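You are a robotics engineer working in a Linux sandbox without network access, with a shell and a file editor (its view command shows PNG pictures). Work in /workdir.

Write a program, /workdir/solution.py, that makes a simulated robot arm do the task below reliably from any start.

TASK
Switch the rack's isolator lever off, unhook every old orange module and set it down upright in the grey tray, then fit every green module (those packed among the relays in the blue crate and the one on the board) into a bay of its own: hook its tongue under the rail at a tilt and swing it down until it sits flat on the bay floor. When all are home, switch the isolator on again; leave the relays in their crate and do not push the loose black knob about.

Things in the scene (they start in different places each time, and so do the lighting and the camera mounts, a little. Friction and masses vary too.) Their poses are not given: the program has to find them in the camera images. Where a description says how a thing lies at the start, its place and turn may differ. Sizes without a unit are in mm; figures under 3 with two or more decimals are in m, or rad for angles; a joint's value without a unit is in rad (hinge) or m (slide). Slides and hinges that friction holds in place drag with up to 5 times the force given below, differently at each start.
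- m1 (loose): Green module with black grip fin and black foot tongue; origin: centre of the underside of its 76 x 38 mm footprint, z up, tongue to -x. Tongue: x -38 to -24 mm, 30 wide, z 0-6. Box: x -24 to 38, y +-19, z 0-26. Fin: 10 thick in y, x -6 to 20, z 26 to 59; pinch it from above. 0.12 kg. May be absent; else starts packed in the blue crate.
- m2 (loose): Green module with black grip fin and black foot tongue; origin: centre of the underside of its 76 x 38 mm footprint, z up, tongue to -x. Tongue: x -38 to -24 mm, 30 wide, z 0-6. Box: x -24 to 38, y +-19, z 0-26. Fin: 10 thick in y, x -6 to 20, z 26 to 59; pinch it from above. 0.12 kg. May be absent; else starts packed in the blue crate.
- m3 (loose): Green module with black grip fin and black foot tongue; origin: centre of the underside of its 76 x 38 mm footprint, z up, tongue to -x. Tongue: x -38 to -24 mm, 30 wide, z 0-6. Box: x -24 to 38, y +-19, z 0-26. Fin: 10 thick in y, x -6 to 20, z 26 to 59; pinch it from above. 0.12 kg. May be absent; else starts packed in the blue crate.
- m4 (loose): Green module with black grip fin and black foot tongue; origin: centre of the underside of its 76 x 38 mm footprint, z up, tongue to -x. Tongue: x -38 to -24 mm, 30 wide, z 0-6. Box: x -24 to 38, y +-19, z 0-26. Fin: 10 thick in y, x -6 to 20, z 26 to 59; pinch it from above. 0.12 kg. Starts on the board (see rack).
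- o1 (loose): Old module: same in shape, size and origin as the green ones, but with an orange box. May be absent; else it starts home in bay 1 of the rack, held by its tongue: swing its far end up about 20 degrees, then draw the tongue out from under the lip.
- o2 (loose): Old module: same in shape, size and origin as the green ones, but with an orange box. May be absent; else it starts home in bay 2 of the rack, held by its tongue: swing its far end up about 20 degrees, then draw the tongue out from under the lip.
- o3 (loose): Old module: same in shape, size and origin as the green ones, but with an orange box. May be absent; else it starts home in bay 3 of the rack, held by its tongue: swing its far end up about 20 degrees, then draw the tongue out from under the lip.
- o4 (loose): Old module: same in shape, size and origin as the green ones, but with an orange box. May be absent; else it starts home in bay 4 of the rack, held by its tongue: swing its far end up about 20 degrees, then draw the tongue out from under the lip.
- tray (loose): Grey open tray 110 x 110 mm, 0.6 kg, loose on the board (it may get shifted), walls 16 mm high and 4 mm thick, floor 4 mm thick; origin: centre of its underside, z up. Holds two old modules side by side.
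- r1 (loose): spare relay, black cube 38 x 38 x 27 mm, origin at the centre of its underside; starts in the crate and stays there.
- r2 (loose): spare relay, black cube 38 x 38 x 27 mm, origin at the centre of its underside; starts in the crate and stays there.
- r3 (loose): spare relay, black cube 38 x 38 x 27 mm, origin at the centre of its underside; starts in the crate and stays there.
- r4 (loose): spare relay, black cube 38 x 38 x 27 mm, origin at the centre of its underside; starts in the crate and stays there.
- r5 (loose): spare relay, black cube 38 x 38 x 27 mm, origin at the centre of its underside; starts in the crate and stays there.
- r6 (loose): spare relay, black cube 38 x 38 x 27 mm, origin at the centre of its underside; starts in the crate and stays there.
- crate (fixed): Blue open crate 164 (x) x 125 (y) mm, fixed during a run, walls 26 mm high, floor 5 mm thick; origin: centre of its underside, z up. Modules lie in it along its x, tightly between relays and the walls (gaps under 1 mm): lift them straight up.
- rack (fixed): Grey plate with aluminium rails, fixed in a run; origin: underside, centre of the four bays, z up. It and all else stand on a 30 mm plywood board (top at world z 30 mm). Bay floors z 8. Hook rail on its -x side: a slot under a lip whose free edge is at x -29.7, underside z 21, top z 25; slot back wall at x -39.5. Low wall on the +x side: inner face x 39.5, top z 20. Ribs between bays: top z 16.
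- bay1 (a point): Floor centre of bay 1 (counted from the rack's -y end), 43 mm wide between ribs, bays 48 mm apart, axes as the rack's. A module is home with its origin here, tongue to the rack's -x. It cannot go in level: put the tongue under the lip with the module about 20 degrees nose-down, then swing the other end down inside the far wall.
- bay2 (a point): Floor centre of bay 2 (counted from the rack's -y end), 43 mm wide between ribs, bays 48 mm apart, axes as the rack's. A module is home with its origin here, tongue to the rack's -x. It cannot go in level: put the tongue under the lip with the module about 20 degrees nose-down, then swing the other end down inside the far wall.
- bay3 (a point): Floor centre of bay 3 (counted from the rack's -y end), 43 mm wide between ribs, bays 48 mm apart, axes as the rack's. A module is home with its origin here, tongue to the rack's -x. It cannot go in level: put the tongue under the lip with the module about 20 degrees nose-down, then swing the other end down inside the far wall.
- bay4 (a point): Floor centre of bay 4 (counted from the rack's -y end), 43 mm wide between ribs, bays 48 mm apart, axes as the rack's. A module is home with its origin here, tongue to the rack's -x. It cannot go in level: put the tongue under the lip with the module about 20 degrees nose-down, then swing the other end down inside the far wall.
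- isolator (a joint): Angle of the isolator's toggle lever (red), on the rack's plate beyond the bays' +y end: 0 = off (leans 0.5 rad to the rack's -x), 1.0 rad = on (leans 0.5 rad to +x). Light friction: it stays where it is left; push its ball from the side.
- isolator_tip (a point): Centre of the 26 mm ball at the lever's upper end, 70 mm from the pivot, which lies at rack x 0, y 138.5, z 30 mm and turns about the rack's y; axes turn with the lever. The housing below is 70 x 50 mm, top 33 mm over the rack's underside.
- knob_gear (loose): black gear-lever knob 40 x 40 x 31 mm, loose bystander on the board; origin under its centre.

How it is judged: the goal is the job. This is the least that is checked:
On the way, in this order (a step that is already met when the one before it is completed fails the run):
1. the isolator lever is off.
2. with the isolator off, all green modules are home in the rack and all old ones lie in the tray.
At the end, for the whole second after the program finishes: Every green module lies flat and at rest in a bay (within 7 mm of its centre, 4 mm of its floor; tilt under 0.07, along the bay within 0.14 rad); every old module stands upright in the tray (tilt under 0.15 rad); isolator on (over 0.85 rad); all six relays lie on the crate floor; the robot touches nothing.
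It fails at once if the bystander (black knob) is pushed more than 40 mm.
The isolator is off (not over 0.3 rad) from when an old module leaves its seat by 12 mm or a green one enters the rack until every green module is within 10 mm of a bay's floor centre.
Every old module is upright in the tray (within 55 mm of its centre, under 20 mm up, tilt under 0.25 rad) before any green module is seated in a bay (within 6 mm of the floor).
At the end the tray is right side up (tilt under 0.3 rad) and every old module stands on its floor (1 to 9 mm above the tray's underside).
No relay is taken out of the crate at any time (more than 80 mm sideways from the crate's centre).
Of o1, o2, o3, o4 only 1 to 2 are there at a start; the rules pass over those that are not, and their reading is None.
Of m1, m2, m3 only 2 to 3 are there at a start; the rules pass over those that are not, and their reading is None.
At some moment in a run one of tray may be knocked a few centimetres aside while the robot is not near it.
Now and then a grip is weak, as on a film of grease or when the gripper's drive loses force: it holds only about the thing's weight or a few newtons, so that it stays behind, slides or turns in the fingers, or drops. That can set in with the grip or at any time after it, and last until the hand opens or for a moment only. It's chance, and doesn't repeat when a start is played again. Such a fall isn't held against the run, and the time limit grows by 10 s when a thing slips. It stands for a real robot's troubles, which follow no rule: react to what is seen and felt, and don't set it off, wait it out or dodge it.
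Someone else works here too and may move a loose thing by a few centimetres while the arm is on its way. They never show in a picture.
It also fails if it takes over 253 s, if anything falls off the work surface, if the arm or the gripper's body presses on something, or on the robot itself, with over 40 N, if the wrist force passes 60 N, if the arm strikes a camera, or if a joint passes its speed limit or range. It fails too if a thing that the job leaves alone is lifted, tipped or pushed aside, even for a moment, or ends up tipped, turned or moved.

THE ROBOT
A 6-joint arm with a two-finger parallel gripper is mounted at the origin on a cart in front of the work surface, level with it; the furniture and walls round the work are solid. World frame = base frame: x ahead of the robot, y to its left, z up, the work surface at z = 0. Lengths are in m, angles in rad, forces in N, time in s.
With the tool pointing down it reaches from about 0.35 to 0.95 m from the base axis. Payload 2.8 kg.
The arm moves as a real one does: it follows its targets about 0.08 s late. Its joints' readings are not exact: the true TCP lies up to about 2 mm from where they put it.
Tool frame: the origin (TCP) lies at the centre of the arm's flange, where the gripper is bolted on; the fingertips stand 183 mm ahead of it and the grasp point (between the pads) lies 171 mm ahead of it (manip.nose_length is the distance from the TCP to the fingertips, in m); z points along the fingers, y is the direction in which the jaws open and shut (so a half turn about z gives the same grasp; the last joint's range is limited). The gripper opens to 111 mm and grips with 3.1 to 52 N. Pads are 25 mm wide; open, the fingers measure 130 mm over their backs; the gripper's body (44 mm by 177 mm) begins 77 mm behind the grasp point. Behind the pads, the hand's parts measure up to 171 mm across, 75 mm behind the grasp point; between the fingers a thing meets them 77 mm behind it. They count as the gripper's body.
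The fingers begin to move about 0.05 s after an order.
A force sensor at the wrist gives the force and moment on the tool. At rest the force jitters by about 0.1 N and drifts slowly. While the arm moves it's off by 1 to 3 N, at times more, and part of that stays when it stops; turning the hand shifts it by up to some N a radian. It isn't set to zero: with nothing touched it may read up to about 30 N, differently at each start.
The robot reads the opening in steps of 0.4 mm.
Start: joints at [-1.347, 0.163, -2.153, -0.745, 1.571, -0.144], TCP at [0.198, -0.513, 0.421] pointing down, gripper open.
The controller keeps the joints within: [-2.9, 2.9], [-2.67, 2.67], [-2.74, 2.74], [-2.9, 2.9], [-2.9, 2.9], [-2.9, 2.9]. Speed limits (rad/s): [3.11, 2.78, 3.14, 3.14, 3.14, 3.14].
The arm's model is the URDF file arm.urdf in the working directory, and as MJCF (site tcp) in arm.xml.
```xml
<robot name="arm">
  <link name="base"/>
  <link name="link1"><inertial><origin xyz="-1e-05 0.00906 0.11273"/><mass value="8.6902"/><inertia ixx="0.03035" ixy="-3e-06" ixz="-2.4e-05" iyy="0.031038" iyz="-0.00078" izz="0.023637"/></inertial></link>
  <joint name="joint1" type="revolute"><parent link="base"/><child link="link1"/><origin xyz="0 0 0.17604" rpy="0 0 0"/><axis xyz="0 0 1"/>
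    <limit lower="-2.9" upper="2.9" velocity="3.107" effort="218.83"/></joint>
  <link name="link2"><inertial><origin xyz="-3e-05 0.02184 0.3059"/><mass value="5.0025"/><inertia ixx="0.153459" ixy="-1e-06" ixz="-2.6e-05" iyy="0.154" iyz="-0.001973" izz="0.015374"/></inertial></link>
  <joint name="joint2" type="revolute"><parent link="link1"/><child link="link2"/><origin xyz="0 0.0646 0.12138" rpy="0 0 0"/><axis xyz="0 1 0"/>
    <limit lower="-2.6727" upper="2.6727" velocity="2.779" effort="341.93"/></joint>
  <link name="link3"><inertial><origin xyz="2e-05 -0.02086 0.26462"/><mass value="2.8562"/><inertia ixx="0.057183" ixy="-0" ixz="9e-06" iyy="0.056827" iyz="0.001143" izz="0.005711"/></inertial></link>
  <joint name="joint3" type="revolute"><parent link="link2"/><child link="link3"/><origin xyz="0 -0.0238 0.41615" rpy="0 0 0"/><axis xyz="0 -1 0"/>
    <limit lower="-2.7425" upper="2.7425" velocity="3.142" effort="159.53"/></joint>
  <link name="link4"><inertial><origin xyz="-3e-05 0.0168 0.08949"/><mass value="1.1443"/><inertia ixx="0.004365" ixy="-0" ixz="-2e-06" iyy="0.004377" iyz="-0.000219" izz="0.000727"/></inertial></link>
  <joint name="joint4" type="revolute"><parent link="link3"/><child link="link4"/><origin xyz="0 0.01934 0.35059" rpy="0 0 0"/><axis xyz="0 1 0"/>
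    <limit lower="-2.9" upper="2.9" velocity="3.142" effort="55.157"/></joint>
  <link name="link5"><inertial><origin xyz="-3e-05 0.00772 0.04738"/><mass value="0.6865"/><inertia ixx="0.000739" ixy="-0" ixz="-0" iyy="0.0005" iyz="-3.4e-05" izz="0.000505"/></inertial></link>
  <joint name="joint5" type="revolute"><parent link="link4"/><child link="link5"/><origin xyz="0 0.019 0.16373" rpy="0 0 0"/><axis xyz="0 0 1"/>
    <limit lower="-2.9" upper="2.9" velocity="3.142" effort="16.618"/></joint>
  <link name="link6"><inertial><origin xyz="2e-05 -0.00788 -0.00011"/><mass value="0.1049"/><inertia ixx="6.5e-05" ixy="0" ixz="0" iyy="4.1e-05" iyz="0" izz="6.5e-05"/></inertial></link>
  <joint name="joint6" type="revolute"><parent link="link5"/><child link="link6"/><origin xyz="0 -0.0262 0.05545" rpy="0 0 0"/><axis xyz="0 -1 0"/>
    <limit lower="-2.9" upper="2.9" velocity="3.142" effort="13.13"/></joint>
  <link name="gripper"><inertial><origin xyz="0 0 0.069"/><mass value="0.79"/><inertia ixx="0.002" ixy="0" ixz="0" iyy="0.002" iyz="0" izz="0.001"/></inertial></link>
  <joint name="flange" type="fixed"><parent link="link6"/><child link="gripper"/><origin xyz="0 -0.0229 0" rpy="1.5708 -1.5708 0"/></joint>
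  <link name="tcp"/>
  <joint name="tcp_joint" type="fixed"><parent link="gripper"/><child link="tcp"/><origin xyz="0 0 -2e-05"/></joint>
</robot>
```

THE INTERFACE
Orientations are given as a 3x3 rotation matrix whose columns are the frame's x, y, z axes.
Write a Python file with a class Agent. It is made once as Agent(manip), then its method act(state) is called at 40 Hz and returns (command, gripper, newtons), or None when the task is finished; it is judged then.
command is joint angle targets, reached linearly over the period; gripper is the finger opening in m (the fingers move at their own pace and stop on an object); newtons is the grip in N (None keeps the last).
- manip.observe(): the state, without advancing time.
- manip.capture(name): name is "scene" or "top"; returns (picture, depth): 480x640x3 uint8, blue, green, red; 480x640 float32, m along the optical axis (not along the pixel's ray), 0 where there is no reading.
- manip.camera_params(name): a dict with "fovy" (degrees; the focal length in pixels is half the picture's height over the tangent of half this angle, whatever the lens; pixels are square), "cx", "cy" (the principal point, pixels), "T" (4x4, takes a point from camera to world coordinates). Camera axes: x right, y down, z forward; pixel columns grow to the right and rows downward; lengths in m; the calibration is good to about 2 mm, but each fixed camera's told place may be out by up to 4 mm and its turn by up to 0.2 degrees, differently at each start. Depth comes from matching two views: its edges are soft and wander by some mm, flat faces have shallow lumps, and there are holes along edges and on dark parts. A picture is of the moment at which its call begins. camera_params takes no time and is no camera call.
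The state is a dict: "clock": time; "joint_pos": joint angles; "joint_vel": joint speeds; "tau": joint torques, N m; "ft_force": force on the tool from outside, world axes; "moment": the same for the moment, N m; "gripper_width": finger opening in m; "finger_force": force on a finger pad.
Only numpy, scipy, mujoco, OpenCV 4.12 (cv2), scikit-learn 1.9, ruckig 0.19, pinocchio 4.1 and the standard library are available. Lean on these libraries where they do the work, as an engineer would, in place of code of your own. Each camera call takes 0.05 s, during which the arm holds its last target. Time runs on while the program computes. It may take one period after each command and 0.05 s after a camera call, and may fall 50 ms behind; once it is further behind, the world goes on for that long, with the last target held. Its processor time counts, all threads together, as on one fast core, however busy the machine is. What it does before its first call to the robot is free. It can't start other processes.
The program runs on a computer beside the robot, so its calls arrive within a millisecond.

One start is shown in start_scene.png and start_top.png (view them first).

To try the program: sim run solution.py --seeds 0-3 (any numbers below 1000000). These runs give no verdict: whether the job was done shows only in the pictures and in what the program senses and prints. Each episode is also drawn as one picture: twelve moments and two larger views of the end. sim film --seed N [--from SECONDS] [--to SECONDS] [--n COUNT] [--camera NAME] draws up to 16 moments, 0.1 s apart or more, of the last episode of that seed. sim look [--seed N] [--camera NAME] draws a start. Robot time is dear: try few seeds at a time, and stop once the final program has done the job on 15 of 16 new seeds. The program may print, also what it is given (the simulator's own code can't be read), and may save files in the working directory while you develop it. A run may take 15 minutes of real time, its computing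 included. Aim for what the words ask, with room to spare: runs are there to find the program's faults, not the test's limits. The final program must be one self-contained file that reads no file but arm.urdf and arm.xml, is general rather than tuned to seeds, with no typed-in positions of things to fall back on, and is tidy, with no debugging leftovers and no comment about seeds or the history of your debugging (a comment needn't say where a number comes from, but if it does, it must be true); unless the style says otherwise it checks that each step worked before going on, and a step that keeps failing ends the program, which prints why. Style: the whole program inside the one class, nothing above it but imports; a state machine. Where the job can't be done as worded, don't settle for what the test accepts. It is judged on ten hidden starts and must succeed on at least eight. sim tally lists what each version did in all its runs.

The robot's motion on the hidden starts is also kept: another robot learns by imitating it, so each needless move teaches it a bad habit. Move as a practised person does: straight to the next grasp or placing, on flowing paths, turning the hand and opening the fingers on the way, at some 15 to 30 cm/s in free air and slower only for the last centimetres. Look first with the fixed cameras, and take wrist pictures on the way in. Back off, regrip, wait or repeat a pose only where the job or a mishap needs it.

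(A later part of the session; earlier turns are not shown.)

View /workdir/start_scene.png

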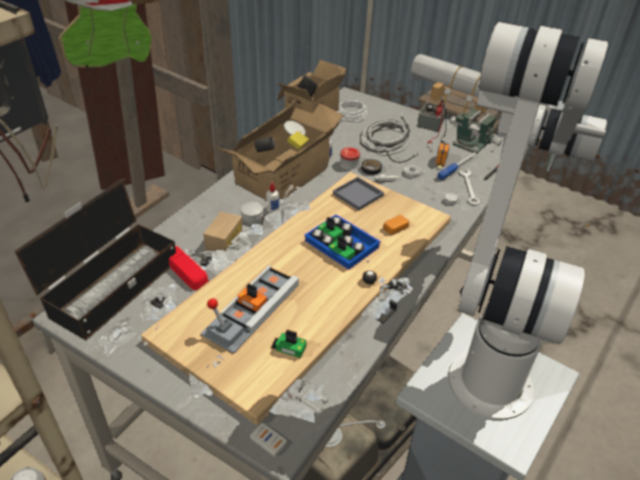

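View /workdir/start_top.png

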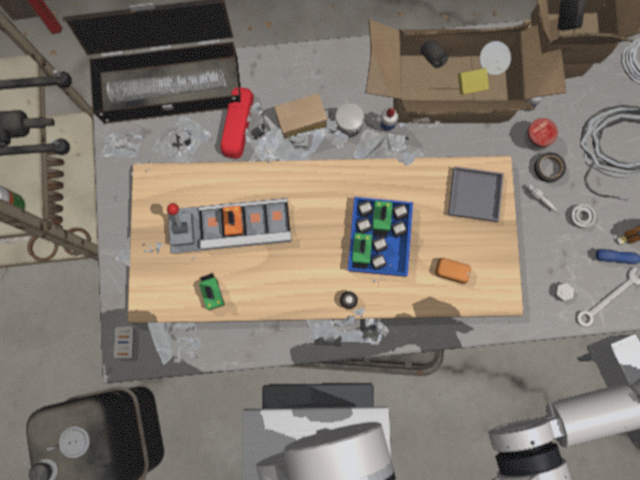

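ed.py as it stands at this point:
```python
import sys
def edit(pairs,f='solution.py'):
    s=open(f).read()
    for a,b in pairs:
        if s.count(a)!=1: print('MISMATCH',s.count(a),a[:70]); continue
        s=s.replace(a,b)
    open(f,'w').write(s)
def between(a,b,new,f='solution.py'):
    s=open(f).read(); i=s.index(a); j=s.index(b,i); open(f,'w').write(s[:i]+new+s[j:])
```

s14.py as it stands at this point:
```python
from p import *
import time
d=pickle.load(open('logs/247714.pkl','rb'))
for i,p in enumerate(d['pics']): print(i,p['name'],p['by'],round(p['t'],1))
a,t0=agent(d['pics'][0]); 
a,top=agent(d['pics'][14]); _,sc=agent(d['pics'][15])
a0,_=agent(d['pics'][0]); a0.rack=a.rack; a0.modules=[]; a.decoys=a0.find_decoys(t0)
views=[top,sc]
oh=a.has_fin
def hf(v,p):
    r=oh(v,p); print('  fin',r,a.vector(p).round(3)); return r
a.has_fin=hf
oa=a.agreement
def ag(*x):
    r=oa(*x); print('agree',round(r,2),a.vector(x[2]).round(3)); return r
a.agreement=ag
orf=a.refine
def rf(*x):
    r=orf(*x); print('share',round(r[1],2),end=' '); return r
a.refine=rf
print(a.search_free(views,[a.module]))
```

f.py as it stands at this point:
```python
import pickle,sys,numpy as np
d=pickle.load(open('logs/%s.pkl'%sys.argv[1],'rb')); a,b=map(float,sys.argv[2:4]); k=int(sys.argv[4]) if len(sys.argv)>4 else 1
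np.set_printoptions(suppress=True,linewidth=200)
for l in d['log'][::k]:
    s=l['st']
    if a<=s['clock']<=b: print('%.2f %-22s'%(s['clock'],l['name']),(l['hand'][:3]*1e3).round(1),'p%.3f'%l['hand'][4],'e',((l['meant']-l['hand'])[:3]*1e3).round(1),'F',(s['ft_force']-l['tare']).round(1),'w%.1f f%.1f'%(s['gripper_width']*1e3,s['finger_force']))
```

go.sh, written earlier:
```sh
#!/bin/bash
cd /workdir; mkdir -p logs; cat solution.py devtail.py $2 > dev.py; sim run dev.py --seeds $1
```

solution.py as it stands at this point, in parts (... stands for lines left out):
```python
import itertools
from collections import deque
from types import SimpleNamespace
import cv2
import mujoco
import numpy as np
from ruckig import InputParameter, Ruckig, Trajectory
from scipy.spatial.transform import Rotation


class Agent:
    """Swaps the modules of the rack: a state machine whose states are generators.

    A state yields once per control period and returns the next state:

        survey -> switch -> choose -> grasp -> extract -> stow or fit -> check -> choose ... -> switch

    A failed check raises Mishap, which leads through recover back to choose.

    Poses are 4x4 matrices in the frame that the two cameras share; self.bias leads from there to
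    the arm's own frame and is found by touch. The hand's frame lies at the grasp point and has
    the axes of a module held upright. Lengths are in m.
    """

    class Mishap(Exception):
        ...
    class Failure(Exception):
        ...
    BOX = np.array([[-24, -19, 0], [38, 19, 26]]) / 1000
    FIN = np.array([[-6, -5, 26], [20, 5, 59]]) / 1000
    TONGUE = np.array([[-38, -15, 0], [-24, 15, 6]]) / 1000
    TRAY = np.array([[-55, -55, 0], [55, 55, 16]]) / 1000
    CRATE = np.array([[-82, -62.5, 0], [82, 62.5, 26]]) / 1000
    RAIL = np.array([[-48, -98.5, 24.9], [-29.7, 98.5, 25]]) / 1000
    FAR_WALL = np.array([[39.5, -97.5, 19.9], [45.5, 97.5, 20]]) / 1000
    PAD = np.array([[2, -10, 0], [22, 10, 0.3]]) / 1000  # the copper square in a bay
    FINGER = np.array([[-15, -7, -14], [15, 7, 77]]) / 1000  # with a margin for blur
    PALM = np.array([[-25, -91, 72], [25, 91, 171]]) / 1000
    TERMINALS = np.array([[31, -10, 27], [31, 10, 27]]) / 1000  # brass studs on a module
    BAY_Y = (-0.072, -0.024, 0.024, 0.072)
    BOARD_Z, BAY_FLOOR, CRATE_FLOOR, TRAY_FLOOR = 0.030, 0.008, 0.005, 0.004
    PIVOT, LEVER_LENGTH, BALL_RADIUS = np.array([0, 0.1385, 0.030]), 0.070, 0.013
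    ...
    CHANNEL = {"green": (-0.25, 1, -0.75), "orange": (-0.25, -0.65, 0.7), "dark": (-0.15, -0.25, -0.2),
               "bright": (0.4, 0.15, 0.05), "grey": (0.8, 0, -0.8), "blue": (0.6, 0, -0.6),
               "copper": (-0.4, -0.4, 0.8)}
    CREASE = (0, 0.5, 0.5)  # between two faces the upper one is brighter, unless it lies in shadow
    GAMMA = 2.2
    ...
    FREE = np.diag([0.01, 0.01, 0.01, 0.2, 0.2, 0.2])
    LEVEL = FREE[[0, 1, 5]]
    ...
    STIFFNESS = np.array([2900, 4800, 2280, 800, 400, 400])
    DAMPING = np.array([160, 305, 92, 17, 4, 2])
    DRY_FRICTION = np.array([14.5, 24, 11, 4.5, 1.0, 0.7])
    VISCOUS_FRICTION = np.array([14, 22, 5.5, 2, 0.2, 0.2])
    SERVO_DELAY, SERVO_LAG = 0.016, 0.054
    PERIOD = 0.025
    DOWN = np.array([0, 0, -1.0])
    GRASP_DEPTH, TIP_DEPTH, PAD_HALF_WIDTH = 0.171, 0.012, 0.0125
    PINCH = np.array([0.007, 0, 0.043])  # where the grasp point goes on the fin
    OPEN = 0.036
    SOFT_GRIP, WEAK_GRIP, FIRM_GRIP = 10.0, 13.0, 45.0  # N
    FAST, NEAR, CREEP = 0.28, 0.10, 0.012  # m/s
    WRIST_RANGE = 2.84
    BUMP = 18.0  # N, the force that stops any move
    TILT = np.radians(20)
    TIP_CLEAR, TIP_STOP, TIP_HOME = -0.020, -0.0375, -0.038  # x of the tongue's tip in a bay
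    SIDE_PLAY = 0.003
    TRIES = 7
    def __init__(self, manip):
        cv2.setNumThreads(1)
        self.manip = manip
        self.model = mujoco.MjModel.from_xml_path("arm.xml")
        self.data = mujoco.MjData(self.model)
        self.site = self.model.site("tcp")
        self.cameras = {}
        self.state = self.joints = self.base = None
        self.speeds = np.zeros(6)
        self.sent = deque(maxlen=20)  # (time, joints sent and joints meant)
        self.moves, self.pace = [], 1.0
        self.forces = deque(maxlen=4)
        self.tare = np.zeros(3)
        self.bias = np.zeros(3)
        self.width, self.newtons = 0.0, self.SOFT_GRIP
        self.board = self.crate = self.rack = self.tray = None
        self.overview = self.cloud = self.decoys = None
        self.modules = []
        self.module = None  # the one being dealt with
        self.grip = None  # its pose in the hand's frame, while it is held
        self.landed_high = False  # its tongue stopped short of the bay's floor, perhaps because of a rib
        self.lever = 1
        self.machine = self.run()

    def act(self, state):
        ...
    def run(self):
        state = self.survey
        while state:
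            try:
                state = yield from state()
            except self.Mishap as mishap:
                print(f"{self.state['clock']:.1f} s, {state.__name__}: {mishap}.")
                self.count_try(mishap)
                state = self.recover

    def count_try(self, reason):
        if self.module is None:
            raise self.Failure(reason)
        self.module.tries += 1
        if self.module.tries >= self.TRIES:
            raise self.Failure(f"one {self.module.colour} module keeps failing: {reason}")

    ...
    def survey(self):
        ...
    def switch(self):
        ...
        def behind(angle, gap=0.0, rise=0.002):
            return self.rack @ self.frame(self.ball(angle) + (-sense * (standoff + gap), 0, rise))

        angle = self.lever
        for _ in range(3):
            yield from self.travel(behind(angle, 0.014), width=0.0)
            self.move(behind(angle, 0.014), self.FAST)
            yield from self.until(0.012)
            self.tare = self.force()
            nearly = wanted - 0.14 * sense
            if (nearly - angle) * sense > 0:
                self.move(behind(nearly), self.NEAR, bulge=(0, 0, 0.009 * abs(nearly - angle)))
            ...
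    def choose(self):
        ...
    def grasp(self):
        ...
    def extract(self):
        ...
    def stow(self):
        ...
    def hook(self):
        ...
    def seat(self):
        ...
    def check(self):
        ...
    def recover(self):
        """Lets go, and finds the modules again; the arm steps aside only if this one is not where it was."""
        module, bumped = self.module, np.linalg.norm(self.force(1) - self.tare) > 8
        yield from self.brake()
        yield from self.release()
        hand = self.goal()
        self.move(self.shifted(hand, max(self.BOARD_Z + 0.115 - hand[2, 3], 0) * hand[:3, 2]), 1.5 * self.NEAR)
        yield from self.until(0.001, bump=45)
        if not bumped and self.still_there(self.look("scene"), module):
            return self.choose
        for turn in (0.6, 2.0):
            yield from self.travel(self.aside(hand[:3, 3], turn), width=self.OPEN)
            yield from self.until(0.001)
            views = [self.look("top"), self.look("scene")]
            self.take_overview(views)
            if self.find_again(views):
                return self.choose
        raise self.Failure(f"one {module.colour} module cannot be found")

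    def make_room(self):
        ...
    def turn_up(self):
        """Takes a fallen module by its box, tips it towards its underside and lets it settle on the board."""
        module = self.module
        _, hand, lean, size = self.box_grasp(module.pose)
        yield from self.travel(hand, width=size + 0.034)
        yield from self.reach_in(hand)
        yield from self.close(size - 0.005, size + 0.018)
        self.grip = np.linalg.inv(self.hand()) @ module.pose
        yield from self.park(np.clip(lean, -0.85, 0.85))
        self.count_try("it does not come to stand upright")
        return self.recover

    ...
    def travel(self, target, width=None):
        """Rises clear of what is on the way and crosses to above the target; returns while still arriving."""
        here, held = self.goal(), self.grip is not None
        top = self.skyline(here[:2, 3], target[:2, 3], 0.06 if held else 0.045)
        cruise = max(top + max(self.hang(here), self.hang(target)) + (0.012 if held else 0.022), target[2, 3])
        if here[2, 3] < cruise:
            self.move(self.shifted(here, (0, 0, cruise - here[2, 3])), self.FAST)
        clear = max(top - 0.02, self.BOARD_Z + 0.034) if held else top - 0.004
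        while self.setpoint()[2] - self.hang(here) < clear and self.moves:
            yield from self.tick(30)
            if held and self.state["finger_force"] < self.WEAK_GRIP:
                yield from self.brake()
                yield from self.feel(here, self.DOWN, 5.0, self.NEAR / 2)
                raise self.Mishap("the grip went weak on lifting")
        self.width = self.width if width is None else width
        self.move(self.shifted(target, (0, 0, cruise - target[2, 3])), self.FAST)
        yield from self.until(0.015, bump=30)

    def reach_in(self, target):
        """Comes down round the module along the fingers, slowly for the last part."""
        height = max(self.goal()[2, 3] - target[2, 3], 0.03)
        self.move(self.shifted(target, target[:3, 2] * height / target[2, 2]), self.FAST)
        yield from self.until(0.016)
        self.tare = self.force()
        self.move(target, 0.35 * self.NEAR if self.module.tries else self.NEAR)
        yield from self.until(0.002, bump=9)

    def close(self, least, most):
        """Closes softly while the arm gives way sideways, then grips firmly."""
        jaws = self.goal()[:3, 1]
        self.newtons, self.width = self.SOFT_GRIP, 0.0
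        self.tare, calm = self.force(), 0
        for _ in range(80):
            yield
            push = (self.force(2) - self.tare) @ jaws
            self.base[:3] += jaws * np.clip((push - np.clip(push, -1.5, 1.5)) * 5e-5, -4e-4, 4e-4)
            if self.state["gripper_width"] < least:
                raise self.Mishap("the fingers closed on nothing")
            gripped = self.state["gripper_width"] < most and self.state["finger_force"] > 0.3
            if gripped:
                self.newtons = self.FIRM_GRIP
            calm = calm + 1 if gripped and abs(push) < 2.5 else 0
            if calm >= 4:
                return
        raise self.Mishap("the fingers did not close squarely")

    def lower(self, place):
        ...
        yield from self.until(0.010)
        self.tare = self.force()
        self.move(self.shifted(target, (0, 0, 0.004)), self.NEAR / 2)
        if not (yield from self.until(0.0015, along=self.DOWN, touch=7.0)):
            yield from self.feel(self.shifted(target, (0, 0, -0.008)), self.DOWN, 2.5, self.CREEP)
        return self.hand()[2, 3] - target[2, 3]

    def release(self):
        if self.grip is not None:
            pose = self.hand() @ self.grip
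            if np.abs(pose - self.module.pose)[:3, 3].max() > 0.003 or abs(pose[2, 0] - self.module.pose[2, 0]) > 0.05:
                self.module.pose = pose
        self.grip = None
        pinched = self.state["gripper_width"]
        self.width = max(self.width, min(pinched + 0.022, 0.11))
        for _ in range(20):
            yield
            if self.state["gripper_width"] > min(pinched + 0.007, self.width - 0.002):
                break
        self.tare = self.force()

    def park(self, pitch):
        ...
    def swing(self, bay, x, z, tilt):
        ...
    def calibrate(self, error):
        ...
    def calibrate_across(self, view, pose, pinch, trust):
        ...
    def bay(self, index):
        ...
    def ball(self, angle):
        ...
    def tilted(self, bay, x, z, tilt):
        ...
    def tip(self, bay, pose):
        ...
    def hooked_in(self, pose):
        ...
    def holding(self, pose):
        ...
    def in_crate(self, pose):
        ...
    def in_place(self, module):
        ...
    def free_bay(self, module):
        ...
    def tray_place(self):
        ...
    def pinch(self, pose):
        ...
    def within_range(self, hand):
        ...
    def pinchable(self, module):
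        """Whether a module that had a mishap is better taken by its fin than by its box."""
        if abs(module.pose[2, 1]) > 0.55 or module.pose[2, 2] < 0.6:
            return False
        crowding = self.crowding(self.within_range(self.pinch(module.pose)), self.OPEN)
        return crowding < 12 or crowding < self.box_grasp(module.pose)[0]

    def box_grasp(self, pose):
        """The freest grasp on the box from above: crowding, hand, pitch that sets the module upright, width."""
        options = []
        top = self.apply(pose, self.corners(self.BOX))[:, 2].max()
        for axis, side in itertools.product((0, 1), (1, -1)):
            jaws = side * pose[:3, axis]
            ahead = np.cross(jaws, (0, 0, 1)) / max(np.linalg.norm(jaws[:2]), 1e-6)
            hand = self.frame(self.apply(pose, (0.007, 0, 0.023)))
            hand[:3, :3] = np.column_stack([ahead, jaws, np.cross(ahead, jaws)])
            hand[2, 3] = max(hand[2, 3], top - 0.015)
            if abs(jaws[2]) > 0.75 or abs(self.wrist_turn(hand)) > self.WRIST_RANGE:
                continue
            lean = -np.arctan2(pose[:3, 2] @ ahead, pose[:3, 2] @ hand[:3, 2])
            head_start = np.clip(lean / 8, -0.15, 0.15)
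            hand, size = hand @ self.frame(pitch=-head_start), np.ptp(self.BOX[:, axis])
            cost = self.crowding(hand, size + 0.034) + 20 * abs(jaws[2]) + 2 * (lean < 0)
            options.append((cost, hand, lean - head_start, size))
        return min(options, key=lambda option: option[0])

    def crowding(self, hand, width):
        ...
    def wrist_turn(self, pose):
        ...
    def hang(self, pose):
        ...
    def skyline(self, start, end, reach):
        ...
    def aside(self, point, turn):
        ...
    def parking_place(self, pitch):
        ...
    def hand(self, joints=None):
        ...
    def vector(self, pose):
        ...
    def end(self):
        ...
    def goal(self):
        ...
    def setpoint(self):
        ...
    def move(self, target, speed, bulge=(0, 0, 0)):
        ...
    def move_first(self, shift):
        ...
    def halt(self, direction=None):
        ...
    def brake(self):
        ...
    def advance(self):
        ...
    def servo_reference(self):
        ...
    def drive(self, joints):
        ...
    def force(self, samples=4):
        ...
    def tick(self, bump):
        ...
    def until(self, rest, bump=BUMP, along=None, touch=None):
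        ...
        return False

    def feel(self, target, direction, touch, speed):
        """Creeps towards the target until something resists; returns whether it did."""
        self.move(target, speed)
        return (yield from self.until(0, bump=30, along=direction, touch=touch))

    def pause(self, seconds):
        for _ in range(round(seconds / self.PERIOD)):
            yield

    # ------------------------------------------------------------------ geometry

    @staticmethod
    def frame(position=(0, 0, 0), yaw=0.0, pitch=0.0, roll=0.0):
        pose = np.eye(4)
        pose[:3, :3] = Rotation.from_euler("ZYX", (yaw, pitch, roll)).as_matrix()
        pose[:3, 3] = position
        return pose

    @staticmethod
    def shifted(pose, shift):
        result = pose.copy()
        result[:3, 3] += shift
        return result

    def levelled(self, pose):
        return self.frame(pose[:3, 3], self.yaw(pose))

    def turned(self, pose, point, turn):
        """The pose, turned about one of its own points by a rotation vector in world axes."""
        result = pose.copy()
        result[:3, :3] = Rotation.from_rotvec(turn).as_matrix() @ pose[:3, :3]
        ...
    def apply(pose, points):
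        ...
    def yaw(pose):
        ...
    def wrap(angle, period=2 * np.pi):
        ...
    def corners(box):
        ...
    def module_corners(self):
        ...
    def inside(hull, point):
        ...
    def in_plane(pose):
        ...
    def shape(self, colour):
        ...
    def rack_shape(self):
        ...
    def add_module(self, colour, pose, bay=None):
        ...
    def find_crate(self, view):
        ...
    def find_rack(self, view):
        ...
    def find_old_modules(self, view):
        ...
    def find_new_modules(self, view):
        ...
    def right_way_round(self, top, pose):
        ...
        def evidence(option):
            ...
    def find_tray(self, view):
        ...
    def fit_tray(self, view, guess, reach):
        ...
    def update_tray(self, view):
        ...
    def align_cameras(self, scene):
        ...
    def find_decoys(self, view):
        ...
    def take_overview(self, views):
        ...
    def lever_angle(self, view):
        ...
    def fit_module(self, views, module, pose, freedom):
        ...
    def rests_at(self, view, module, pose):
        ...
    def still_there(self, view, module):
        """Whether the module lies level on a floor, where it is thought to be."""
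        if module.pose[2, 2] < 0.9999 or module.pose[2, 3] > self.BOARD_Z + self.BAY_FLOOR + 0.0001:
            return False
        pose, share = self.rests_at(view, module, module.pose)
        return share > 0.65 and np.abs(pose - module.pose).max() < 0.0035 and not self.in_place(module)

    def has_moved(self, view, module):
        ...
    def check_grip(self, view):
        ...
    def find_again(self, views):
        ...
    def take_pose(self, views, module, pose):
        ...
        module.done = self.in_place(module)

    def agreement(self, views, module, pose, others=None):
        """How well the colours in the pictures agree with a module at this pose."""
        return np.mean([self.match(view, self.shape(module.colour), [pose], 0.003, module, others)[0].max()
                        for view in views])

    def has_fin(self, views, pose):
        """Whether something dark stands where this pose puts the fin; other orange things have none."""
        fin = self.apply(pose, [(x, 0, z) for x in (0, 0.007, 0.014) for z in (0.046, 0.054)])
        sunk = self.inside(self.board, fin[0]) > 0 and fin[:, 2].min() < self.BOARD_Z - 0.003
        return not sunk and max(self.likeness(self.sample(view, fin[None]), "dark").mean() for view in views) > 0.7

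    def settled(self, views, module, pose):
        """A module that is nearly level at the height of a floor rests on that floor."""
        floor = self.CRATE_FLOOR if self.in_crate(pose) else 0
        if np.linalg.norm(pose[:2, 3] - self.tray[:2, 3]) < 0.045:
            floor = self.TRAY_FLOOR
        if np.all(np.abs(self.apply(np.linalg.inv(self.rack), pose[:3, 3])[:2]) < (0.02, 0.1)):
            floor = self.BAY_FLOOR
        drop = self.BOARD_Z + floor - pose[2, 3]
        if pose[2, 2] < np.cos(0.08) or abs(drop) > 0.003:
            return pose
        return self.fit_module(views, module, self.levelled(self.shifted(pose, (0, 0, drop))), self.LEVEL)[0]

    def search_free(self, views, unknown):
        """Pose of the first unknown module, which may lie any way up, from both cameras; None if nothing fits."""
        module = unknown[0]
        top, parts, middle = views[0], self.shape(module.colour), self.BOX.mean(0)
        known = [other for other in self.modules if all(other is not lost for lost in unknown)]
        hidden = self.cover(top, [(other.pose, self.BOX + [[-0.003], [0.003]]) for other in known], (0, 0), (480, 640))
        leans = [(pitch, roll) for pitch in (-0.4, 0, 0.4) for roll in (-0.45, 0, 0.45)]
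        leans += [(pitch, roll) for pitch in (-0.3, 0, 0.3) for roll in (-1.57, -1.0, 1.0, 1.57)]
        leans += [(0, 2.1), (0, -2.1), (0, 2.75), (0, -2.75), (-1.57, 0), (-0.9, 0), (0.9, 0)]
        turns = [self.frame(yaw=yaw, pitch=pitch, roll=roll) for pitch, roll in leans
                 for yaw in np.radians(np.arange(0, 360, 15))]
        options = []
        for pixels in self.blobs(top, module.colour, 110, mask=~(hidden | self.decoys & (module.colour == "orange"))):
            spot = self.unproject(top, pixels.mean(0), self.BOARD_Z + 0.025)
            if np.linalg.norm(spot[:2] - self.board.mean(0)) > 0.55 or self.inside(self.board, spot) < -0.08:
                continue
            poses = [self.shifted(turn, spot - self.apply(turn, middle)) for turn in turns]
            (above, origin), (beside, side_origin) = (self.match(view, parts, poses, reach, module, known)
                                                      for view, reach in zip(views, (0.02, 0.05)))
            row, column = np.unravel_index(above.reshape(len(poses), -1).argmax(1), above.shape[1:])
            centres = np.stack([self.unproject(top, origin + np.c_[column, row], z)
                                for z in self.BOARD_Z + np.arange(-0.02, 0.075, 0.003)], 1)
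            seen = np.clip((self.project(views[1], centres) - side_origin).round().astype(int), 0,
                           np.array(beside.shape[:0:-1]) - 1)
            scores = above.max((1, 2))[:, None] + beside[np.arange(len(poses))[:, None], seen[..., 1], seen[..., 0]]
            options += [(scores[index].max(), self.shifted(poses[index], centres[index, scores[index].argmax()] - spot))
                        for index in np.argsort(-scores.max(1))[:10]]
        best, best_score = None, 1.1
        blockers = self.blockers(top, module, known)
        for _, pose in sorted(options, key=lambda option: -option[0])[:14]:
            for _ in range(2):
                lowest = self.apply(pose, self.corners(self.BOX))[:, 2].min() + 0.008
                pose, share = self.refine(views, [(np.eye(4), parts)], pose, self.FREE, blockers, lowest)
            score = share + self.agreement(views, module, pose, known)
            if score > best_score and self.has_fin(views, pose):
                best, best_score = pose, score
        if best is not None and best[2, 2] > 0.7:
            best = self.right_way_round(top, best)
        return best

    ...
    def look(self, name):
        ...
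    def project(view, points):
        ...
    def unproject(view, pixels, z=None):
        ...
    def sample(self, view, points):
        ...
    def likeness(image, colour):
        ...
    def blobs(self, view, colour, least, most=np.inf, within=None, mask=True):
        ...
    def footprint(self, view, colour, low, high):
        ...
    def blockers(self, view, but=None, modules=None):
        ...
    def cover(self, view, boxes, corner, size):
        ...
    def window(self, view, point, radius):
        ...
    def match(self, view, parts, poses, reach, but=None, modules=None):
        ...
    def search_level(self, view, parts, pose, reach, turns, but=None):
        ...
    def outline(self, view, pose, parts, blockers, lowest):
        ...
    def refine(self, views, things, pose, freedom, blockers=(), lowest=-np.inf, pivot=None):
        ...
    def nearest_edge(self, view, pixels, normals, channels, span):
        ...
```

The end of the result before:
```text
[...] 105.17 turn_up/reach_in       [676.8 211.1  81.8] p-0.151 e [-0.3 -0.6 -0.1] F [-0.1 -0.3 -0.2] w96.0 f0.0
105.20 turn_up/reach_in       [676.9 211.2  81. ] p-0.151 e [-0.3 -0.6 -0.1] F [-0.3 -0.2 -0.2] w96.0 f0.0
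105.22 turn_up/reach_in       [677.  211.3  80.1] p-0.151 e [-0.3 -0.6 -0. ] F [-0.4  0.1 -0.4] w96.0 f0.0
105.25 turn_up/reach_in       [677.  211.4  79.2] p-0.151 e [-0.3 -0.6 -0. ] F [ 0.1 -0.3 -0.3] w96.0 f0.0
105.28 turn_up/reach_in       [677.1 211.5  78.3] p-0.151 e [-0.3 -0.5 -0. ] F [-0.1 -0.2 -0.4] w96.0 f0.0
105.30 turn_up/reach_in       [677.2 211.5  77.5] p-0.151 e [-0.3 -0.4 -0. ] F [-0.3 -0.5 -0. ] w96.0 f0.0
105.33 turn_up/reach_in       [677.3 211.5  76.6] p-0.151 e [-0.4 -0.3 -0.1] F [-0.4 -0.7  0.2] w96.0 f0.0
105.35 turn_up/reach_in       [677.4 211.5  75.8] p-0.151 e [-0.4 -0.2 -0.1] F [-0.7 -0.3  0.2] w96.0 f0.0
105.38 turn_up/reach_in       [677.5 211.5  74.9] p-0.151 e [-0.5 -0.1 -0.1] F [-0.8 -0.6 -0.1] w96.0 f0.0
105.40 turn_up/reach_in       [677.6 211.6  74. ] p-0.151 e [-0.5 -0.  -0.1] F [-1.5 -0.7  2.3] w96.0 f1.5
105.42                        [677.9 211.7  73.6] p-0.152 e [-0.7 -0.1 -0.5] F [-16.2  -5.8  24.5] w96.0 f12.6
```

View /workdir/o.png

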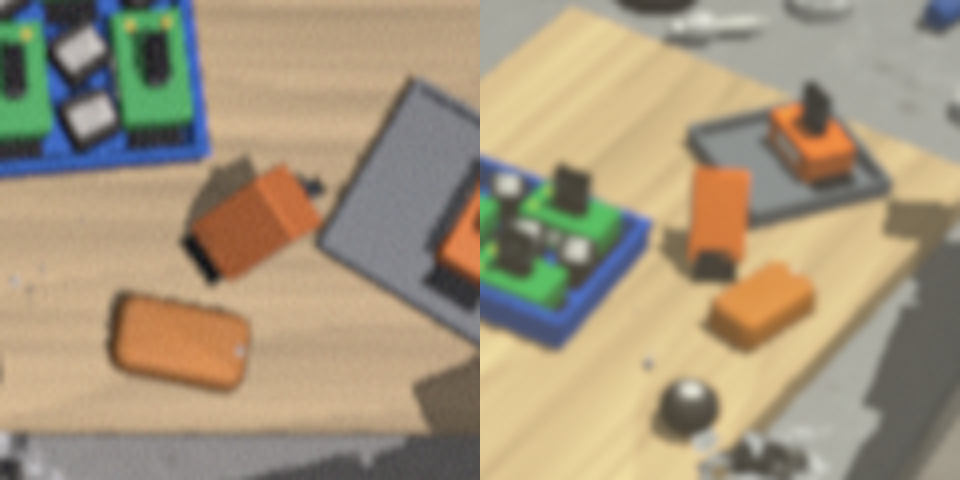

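```bash
cd /workdir && cp solution.py v10.py && cat > e.py <<'E'
from ed import *
edit([
("""        survey -> switch -> choose -> grasp -> extract -> stow or fit -> check -> choose ... -> switch

    A failed check raises Mishap, which leads through recover back to choose.
""","""        survey -> switch -> choose -> grasp -> extract -> stow (old module)         -> check -> choose
                                                       -> hook -> seat (new module) -> check -> choose

    When no module is left, choose leads to switch once more. A failed check raises Mishap, which
    leads through recover back to choose; turn_up and make_room deal with what a fall leaves behind.
"""),
("""                print(f"{self.state['clock']:.1f} s, {state.__name__}: {mishap}.")
                self.count_try(mishap)
                state = self.recover

    def count_try(self, reason):
        if self.module is None:
            raise self.Failure(reason)
        self.module.tries += 1
        if self.module.tries >= self.TRIES:
            raise self.Failure(f"one {self.module.colour} module keeps failing: {reason}")
""","""                print(f"{self.state['clock']:.1f} s, {state.__name__}: {mishap}.")
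                self.trouble, state = mishap, self.recover
"""),
("""        self.lever = 1
""","""        self.lever = 1  # 0 is off, 1 is on
        self.trouble = None  # what went wrong last
"""),
("""        yield from self.brake()
        yield from self.release()
        hand = self.goal()
        self.move(self.shifted(hand, max(self.BOARD_Z + 0.115 - hand[2, 3], 0) * hand[:3, 2]), 1.5 * self.NEAR)
        yield from self.until(0.001, bump=45)
""","""        yield from self.brake()
        if module is None or module.tries >= self.TRIES:
            raise self.Failure(f"a step keeps failing: {self.trouble}" if module else self.trouble)
        module.tries += 1
        yield from self.release()
        hand = self.goal()
        self.move(self.shifted(hand, max(self.BOARD_Z + 0.115 - hand[2, 3], 0) * hand[:3, 2]), 1.5 * self.NEAR)
        yield from self.until(0.001, bump=45)
        self.tare = self.force()
"""),
("    TRIES = 7\n","    RETRIES = 6  # for each module\n"),
("module.tries >= self.TRIES","module.tries >= self.RETRIES"),
("""        _, hand, lean, size = self.box_grasp(module.pose)
        yield from self.travel(hand, width=size + 0.034)
        yield from self.reach_in(hand)
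        yield from self.close(size - 0.005, size + 0.018)
        self.grip = np.linalg.inv(self.hand()) @ module.pose
        yield from self.park(np.clip(lean, -0.85, 0.85))
        self.count_try("it does not come to stand upright")
""","""        grasp = self.box_grasp(module.pose)
        yield from self.travel(grasp.hand, width=grasp.opening)
        yield from self.reach_in(grasp.hand)
        yield from self.close(grasp.size - 0.005, grasp.size + 0.016)
        self.grip = np.linalg.inv(self.hand()) @ module.pose
        yield from self.park(np.clip(grasp.lean, -0.85, 0.85))
        self.trouble = "the module does not come to stand upright"
"""),
("""        self.move(target, 0.35 * self.NEAR if self.module.tries else self.NEAR)
        yield from self.until(0.002, bump=9)
""","""        wary = self.module.tries and not self.level(self.module.pose)
        self.move(target, 2 * self.CREEP if wary else self.NEAR / 2 if self.module.tries else self.NEAR)
        yield from self.until(0.002, bump=6 if self.module.tries else 9)
"""),
('''        """Closes softly while the arm gives way sideways, then grips firmly."""
        jaws = self.goal()[:3, 1]
''','''        """Closes softly while the arm gives way, above all along the jaws, then grips firmly."""
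        axes, slack = self.goal()[:3, :3], np.array([4, 1.5, 4])
'''),
("""            push = (self.force(2) - self.tare) @ jaws
            self.base[:3] += jaws * np.clip((push - np.clip(push, -1.5, 1.5)) * 5e-5, -4e-4, 4e-4)
""","""            push = (self.force(2) - self.tare) @ axes
            excess = push - np.clip(push, -slack, slack)
            self.base[:3] += axes @ np.clip(excess * 5e-5, -5e-4, 5e-4)
"""),
("gripped and abs(push) < 2.5","gripped and np.abs(excess).max() < 1"),
("""    def release(self):
""",'''    def release(self):
        """Notes where the held module is, and opens until the fingers are clear of it."""
'''),
("""        self.width = max(self.width, min(pinched + 0.022, 0.11))
""","""        self.width = self.width or min(pinched + 0.022, 0.11)
"""),
("""                break
        self.tare = self.force()

    def park""","""                break

    def park"""),
("crowding < self.box_grasp(module.pose)[0]","crowding < self.box_grasp(module.pose).cost"),
('''        """The freest grasp on the box from above: crowding, hand, pitch that sets the module upright, width."""''',
 '''        """The freest grasp on the box from above; its lean is the hand's pitch that sets the module upright."""'''),
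("""            cost = self.crowding(hand, size + 0.034) + 20 * abs(jaws[2]) + 2 * (lean < 0)
            options.append((cost, hand, lean - head_start, size))
        return min(options, key=lambda option: option[0])
""","""            for play, penalty in (0.034, 0), (0.02, 4):
                cost = self.crowding(hand, size + play) + penalty + 20 * abs(jaws[2]) + 2 * (lean < 0)
                options.append(SimpleNamespace(cost=cost, hand=hand, lean=lean - head_start, size=size,
                                               opening=size + play))
        return min(options, key=lambda option: option.cost)
"""),
("""    def pause(self, seconds):
        for _ in range(round(seconds / self.PERIOD)):
            yield

""",""),
("""    def levelled(self, pose):
""","""    @staticmethod
    def level(pose):
        return pose[2, 2] > 0.9999

    def levelled(self, pose):
"""),
("if module.pose[2, 2] < 0.9999 or module","if not self.level(module.pose) or module"),
("self.has_fin(views, pose):","self.has_black_parts(views, pose):"),
])
between('    def has_fin(','    def settled(','''    def has_black_parts(self, views, pose):
        """Whether the fin shows dark, or the tongue if the pose is upside down; other orange things have neither."""
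        fin = self.apply(pose, [(x, 0, z) for x in (0, 0.007, 0.014) for z in (0.046, 0.054)])
        if self.inside(self.board, fin[0]) > 0 and fin[:, 2].min() < self.BOARD_Z - 0.003:
            return False
        parts = [fin]
        if pose[2, 2] < 0:
            parts.append(self.apply(pose, [(-0.032, y, 0.003) for y in (-0.008, 0, 0.008)]))
        return any(self.likeness(self.sample(view, points[None]), "dark").mean() > 0.7
                   for view in views for points in parts)

''')
E
python e.py; sed -i 's/has_fin/has_black_parts/g' s14.py; python s14.py | tail -32 | head -8;  python s14.py | tail -4; awk 'length>120{print FILENAME": "FNR" "length}' solution.py; ./go.sh 12,14 drop.py
```

```text
6 top recover 14.0
7 scene recover 14.0
8 scene grasp 17.1
9 scene stow 20.8
10 scene check 22.6
11 scene grasp 24.9
12 scene grasp 26.1
13 scene recover 30.2
[[ 0.25084057 -0.84578944  0.47087072  0.43828986]
 [-0.41166551 -0.53344918 -0.73889342 -0.24417935]
 [ 0.87613385 -0.00849679 -0.48199304  0.06391336]
 [ 0.          0.          0.          1.        ]]
solution.py: 687 121
solution.py: 884 121
solution.py: 941 121
solution.py: 988 121
solution.py: 1262 121
seed 12: ran (107.8 s, 7.85 s of it while the program computed)
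  peaks (forces smoothed over 0.04 s; joint_speed as a share of its limit): {'wrist_N': 17.62, 'joint_speed': 0.61}; upsets: ['tray knocked at 10.1 s']
  printed:
    11.3 forced drop of 0 [0.595 0.122 0.166]
    11.6 s, stow: the module slipped out of the fingers.
    36.6 forced drop of 4 [0.555 0.007 0.125]
    36.9 s, hook: the module slipped out of the fingers.
    49.8 s, seat: the tongue did not meet the back of the slot where it should.
    75.1 forced drop of 2 [0.542 0.21  0.156]
    75.5 s, hook: the module slipped out of the fingers.
    key 253318 done [np.True_, np.True_, True, True, True, True] tries [1, 0, 2, 0, 2, 0] lever 1 bias [-1.  -1.1  0. ]
seed 14: ran (102.09 s, 6.22 s of it while the program computed)
  peaks (forces smoothed over 0.04 s; joint_speed as a share of its limit): {'wrist_N': 19.76, 'joint_speed': 0.66}; upsets: ['tray knocked at 20.7 s']
  printed:
    11.8 forced drop of 0 [ 0.514 -0.12   0.165]
    12.1 s, stow: the module slipped out of the fingers.
    19.8 s, stow: the grip went weak on lifting.
    33.4 forced drop of 1 [ 0.506 -0.223  0.161]
    33.7 s, stow: the module slipped out of the fingers.
    54.9 forced drop of 4 [ 0.603 -0.093  0.156]
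    55.3 s, hook: the module slipped out of the fingers.
    key 247714 done [np.True_, np.True_, True, True, True, True] tries [2, 1, 0, 0, 2, 0] lever 1 bias [ 2.7 -5.4  0. ]
seed 12 drawn, picture: /workdir/pics/film_39_12.png
seed 14 drawn, picture: /workdir/pics/film_39_14.png
2 run
```

View /workdir/pics/film_39_14.png

```bash
cd /workdir && awk '$1>36 && $1<56' logs/253318.txt | cut -c1-150 | grep -v 'refine find_again'; python f.py 253318 46.5 50 3
```

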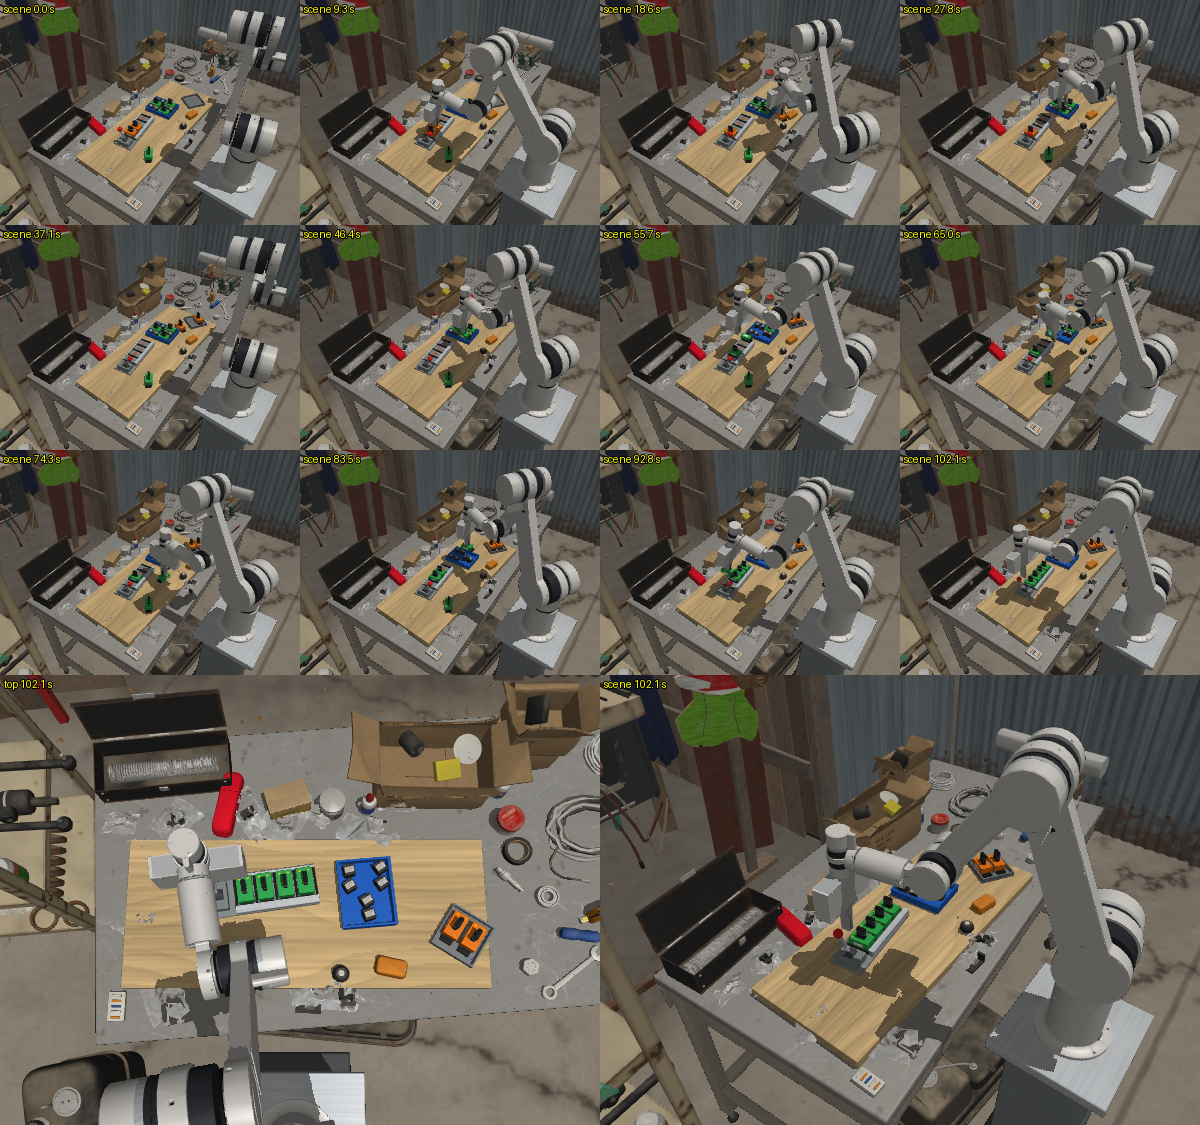

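```text
37.82 LOOK 16 scene recover
37.82   refine rests_at d [ -3.1  -0.  -13.5] [ 0.    -0.029 -0.   ] share 0.75
37.82   refine rests_at d [-0.  11.4  0. ] [0. 0. 0.] share 0.789
39.52 LOOK 17 top recover
39.52 LOOK 18 scene recover
39.52   search grey [-0. -0.  0.] 0.288
39.52   refine fit_tray d [-1.   0.5  0. ] [0.    0.    0.002] share 1.0
39.52    agree 0.544
39.52    agree 0.545
39.52    agree 0.548
39.52    agree 0.543
39.52    agree 0.513
39.52    agree 0.544
39.52    agree 0.51
39.52    agree 0.512
39.52    agree 0.517
39.52    agree 0.514
39.52   FREE [ 0.568  0.05   0.053  0.055  0.296 -0.22 ]
39.52    crowd pinchable 0
42.35 LOOK 19 scene grasp
46.45 LOOK 20 scene hook
46.45   refine check_grip d [-0.7  0.   1.3] [-0. -0.  0.] share 0.662
46.45   refine check_grip d [0.3 0.  0. ] [-0.  0.  0.] share 0.62
46.45 GRIP2 [ -6.722   0.    -43.129] -0.0
48.38 FEEL True [ 0.  0. -1.] [-19.377  -0.271  -5.006]
48.38 LOWER -4.974
49.83 FEEL False [-0.991  0.134 -0.   ] [-43.363   0.107   1.206]
50.70 LOOK 21 scene recover
52.35 LOOK 22 top recover
52.35 LOOK 23 scene recover
52.35   search grey [-0. -0.  0.] 0.469
52.35   refine fit_tray d [-0.2  0.   0. ] [0. 0. 0.] share 1.0
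52.35    agree 0.51
52.35    agree 0.513
52.35    agree 0.506
52.35    agree 0.5
52.35    agree 0.508
52.35    agree 0.509
52.35    agree 0.495
52.35    agree 0.507
52.35    agree 0.503
52.35    agree 0.497
52.35   FREE [ 0.589  0.157  0.039 -0.116  0.01  -0.006]
52.35   refine settled d [0.5 0.1 0. ] [0.    0.    0.004] share 0.974
54.75 LOOK 24 scene grasp
54.75   refine has_moved d [ 0.9 -0.6  0. ] [ 0.     0.    -0.056] share 0.923
46.58 hook/lower/lower       [608.9 143.7 131.1] p-0.047 e [ 0.1 -0.1 -0. ] F [-1.2  0.2 -2.1] w9.7 f20.5
46.65 hook/lower/lower       [611.2 148.7 132.7] p-0.076 e [-0.9  0.4 -1.8] F [-0.1  0.   0.1] w9.7 f20.5
46.73 hook/lower/lower       [611.1 152.2 131.5] p-0.102 e [-0.7  0.  -1.5] F [-0.3 -0.4 -1.5] w9.7 f20.5
46.80 hook/lower/lower       [609.3 153.7 128.1] p-0.135 e [-0.1 -0.3 -0.3] F [ 0.1  0.4 -0.7] w9.7 f20.5
46.88 hook/lower/lower       [607.1 154.3 124.8] p-0.180 e [-0.2 -0.3 -0.1] F [0.2 0.1 0.6] w9.7 f20.5
46.95 hook/lower/lower       [605.  154.6 122.4] p-0.234 e [-0.6 -0.1 -1.2] F [-0.9 -0.3 -1. ] w9.7 f20.5
47.02 hook/lower/lower       [602.7 154.8 120.3] p-0.285 e [-0.9 -0.1 -2.3] F [ 0.1  0.6 -0.1] w9.7 f20.5
47.10 hook/lower/lower       [600.7 155.1 118.3] p-0.322 e [-1.  -0.  -2.7] F [ 0.3 -0.1  0.1] w9.7 f20.5
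47.17 hook/lower/lower       [599.2 155.3 115.5] p-0.342 e [-0.6 -0.1 -1.7] F [ 0.   0.2 -1. ] w9.7 f20.5
47.25 hook/lower/lower       [598.6 155.1 111.8] p-0.347 e [-0.6  0.1 -0.1] F [ 0.5  0.6 -0.4] w9.7 f20.5
47.33 hook/lower/lower       [598.1 155.  107.7] p-0.348 e [-0.1  0.2  0.9] F [ 0.2  0.1 -0.9] w9.7 f20.5
47.40 hook/lower/lower       [597.8 154.9 104.4] p-0.348 e [0.2 0.3 0.8] F [ 0.2 -0.   0.1] w9.7 f20.5
47.48 hook/lower/lower/feel/feel [598.4 154.9 102.2] p-0.351 e [-0.5  0.3 -0.4] F [ 0.8 -0.2 -0.4] w9.7 f20.5
47.55 hook/lower/lower/feel/feel [598.7 154.9 100.2] p-0.351 e [-0.8  0.3 -0.8] F [ 0.9 -0.7 -0.1] w9.7 f20.5
47.62 hook/lower/lower/feel/feel [598.5 154.9  98.3] p-0.351 e [-0.6  0.3 -0.3] F [ 0.3 -0.2  0.1] w9.7 f20.5
47.70 hook/lower/lower/feel/feel [598.2 154.8  96.6] p-0.349 e [-0.3  0.4  0.4] F [ 0.2 -0.1 -0. ] w9.7 f20.5
47.77 hook/lower/lower/feel/feel [598.2 154.8  95.7] p-0.349 e [-0.3  0.4  0.3] F [ 0.4 -0.3  0.3] w9.7 f20.5
47.85 hook/lower/lower/feel/feel [598.3 154.9  95. ] p-0.350 e [-0.4  0.4  0.1] F [0.1 0.1 0.1] w9.7 f20.5
47.92 hook/lower/lower/feel/feel [598.4 154.8  94.2] p-0.350 e [-0.5  0.4  0. ] F [-0.  -0.3  0.1] w9.7 f20.5
48.00 hook/lower/lower/feel/feel [598.3 154.8  93.3] p-0.350 e [-0.4  0.4  0. ] F [0.5 0.3 0.2] w9.7 f20.5
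48.08 hook/lower/lower/feel/feel [598.4 154.9  92.4] p-0.350 e [-0.5  0.4  0. ] F [0.5 0.2 0.7] w9.7 f20.5
48.15 hook/lower/lower/feel/feel [598.4 154.9  91.5] p-0.350 e [-0.5  0.4  0. ] F [0.6 0.  0.5] w9.7 f20.5
48.23 hook/lower/lower/feel/feel [598.4 154.9  90.6] p-0.350 e [-0.5  0.4  0. ] F [ 0.4 -0.   0.4] w9.7 f20.5
48.30 hook/lower/lower/feel/feel [598.4 154.8  89.7] p-0.350 e [-0.5  0.4  0. ] F [0.7 0.1 0.3] w9.7 f20.5
48.38 seat                   [598.4 154.9  88.9] p-0.350 e [-0.5  0.4 -0.1] F [-0.2 -0.4  3.1] w9.7 f20.5
48.45 seat                   [598.5 154.9  88.8] p-0.351 e [-0.6  0.3  0.4] F [ 1.4 -0.1  0.6] w9.7 f20.5
48.52 seat                   [597.6 155.1  88.7] p-0.349 e [0.  0.1 0.9] F [ 0.7  0.  -0.8] w9.7 f20.5
48.60 seat                   [595.9 155.7  89.4] p-0.348 e [ 0.5 -0.3  0.3] F [0.7 0.5 0.2] w9.7 f20.5
48.67 seat                   [593.5 156.   90.1] p-0.349 e [ 0.4 -0.3 -0.3] F [ 0.4 -0.1 -0.1] w9.7 f20.5
48.75 seat                   [590.6 156.4  90.4] p-0.350 e [ 0.3 -0.2 -0.6] F [ 0.8 -0.4  0.2] w9.7 f20.5
48.83 seat/feel/feel         [587.6 156.7  90.4] p-0.350 e [ 0.3 -0.2 -0.4] F [ 0.8 -0.6  0.2] w9.7 f20.5
48.90 seat/feel/feel         [585.7 157.   90.4] p-0.350 e [ 0.2 -0.2 -0.4] F [ 2.1 -0.4  1.7] w9.7 f20.5
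48.98 seat/feel/feel         [584.5 157.2  90.4] p-0.350 e [ 0.1 -0.2 -0.4] F [ 1.8 -0.8  2.3] w9.7 f20.5
49.05 seat/feel/feel         [583.4 157.4  90.3] p-0.350 e [ 0.2 -0.2 -0.2] F [ 2.3 -0.6  1.8] w9.7 f20.5
49.12 seat/feel/feel         [582.5 157.5  90.2] p-0.350 e [ 0.2 -0.3 -0.1] F [ 2.5 -1.1  2. ] w9.7 f20.5
49.20 seat/feel/feel         [581.6 157.7  90.1] p-0.350 e [ 0.2 -0.3 -0.1] F [ 2.6 -0.7  1.4] w9.7 f20.5
49.27 seat/feel/feel         [580.7 157.8  90.1] p-0.350 e [ 0.2 -0.3 -0. ] F [ 2.4 -0.2  2.2] w9.7 f20.5
49.35 seat/feel/feel         [579.8 157.9  90. ] p-0.350 e [ 0.3 -0.3  0.1] F [ 2.3 -0.5  1.9] w9.7 f20.5
49.42 seat/feel/feel         [578.8 158.   89.9] p-0.349 e [ 0.3 -0.3  0.1] F [ 2.7 -0.3  2.4] w9.7 f20.5
49.50 seat/feel/feel         [577.9 158.1  89.9] p-0.349 e [ 0.3 -0.2  0.1] F [2.1 0.1 1.2] w9.7 f20.5
49.58 seat/feel/feel         [577.1 158.3  90.1] p-0.349 e [ 0.3 -0.3 -0.1] F [ 1.8 -0.5  0.9] w9.7 f20.5
49.65 seat/feel/feel         [576.2 158.4  90.2] p-0.350 e [ 0.3 -0.3 -0.1] F [ 1.6 -0.8  2.2] w9.7 f20.5
49.73 seat/feel/feel         [575.4 158.5  90.2] p-0.350 e [ 0.2 -0.3 -0.1] F [ 1.7 -0.1  2.2] w9.7 f20.5
49.80 seat/feel/feel         [574.8 158.4  90.1] p-0.349 e [ 0.2 -0.1 -0. ] F [1.8 0.9 2.2] w9.7 f20.5
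49.88 recover/release        [574.8 158.4  90.1] p-0.349 e [-0.1 -0.1 -0. ] F [2.  0.3 1.8] w9.7 f20.5
49.95 recover/release        [574.7 158.4  90.1] p-0.349 e [-0.1 -0.1 -0. ] F [ 0.6 -0.2  1.2] w14.8 f0.0
```

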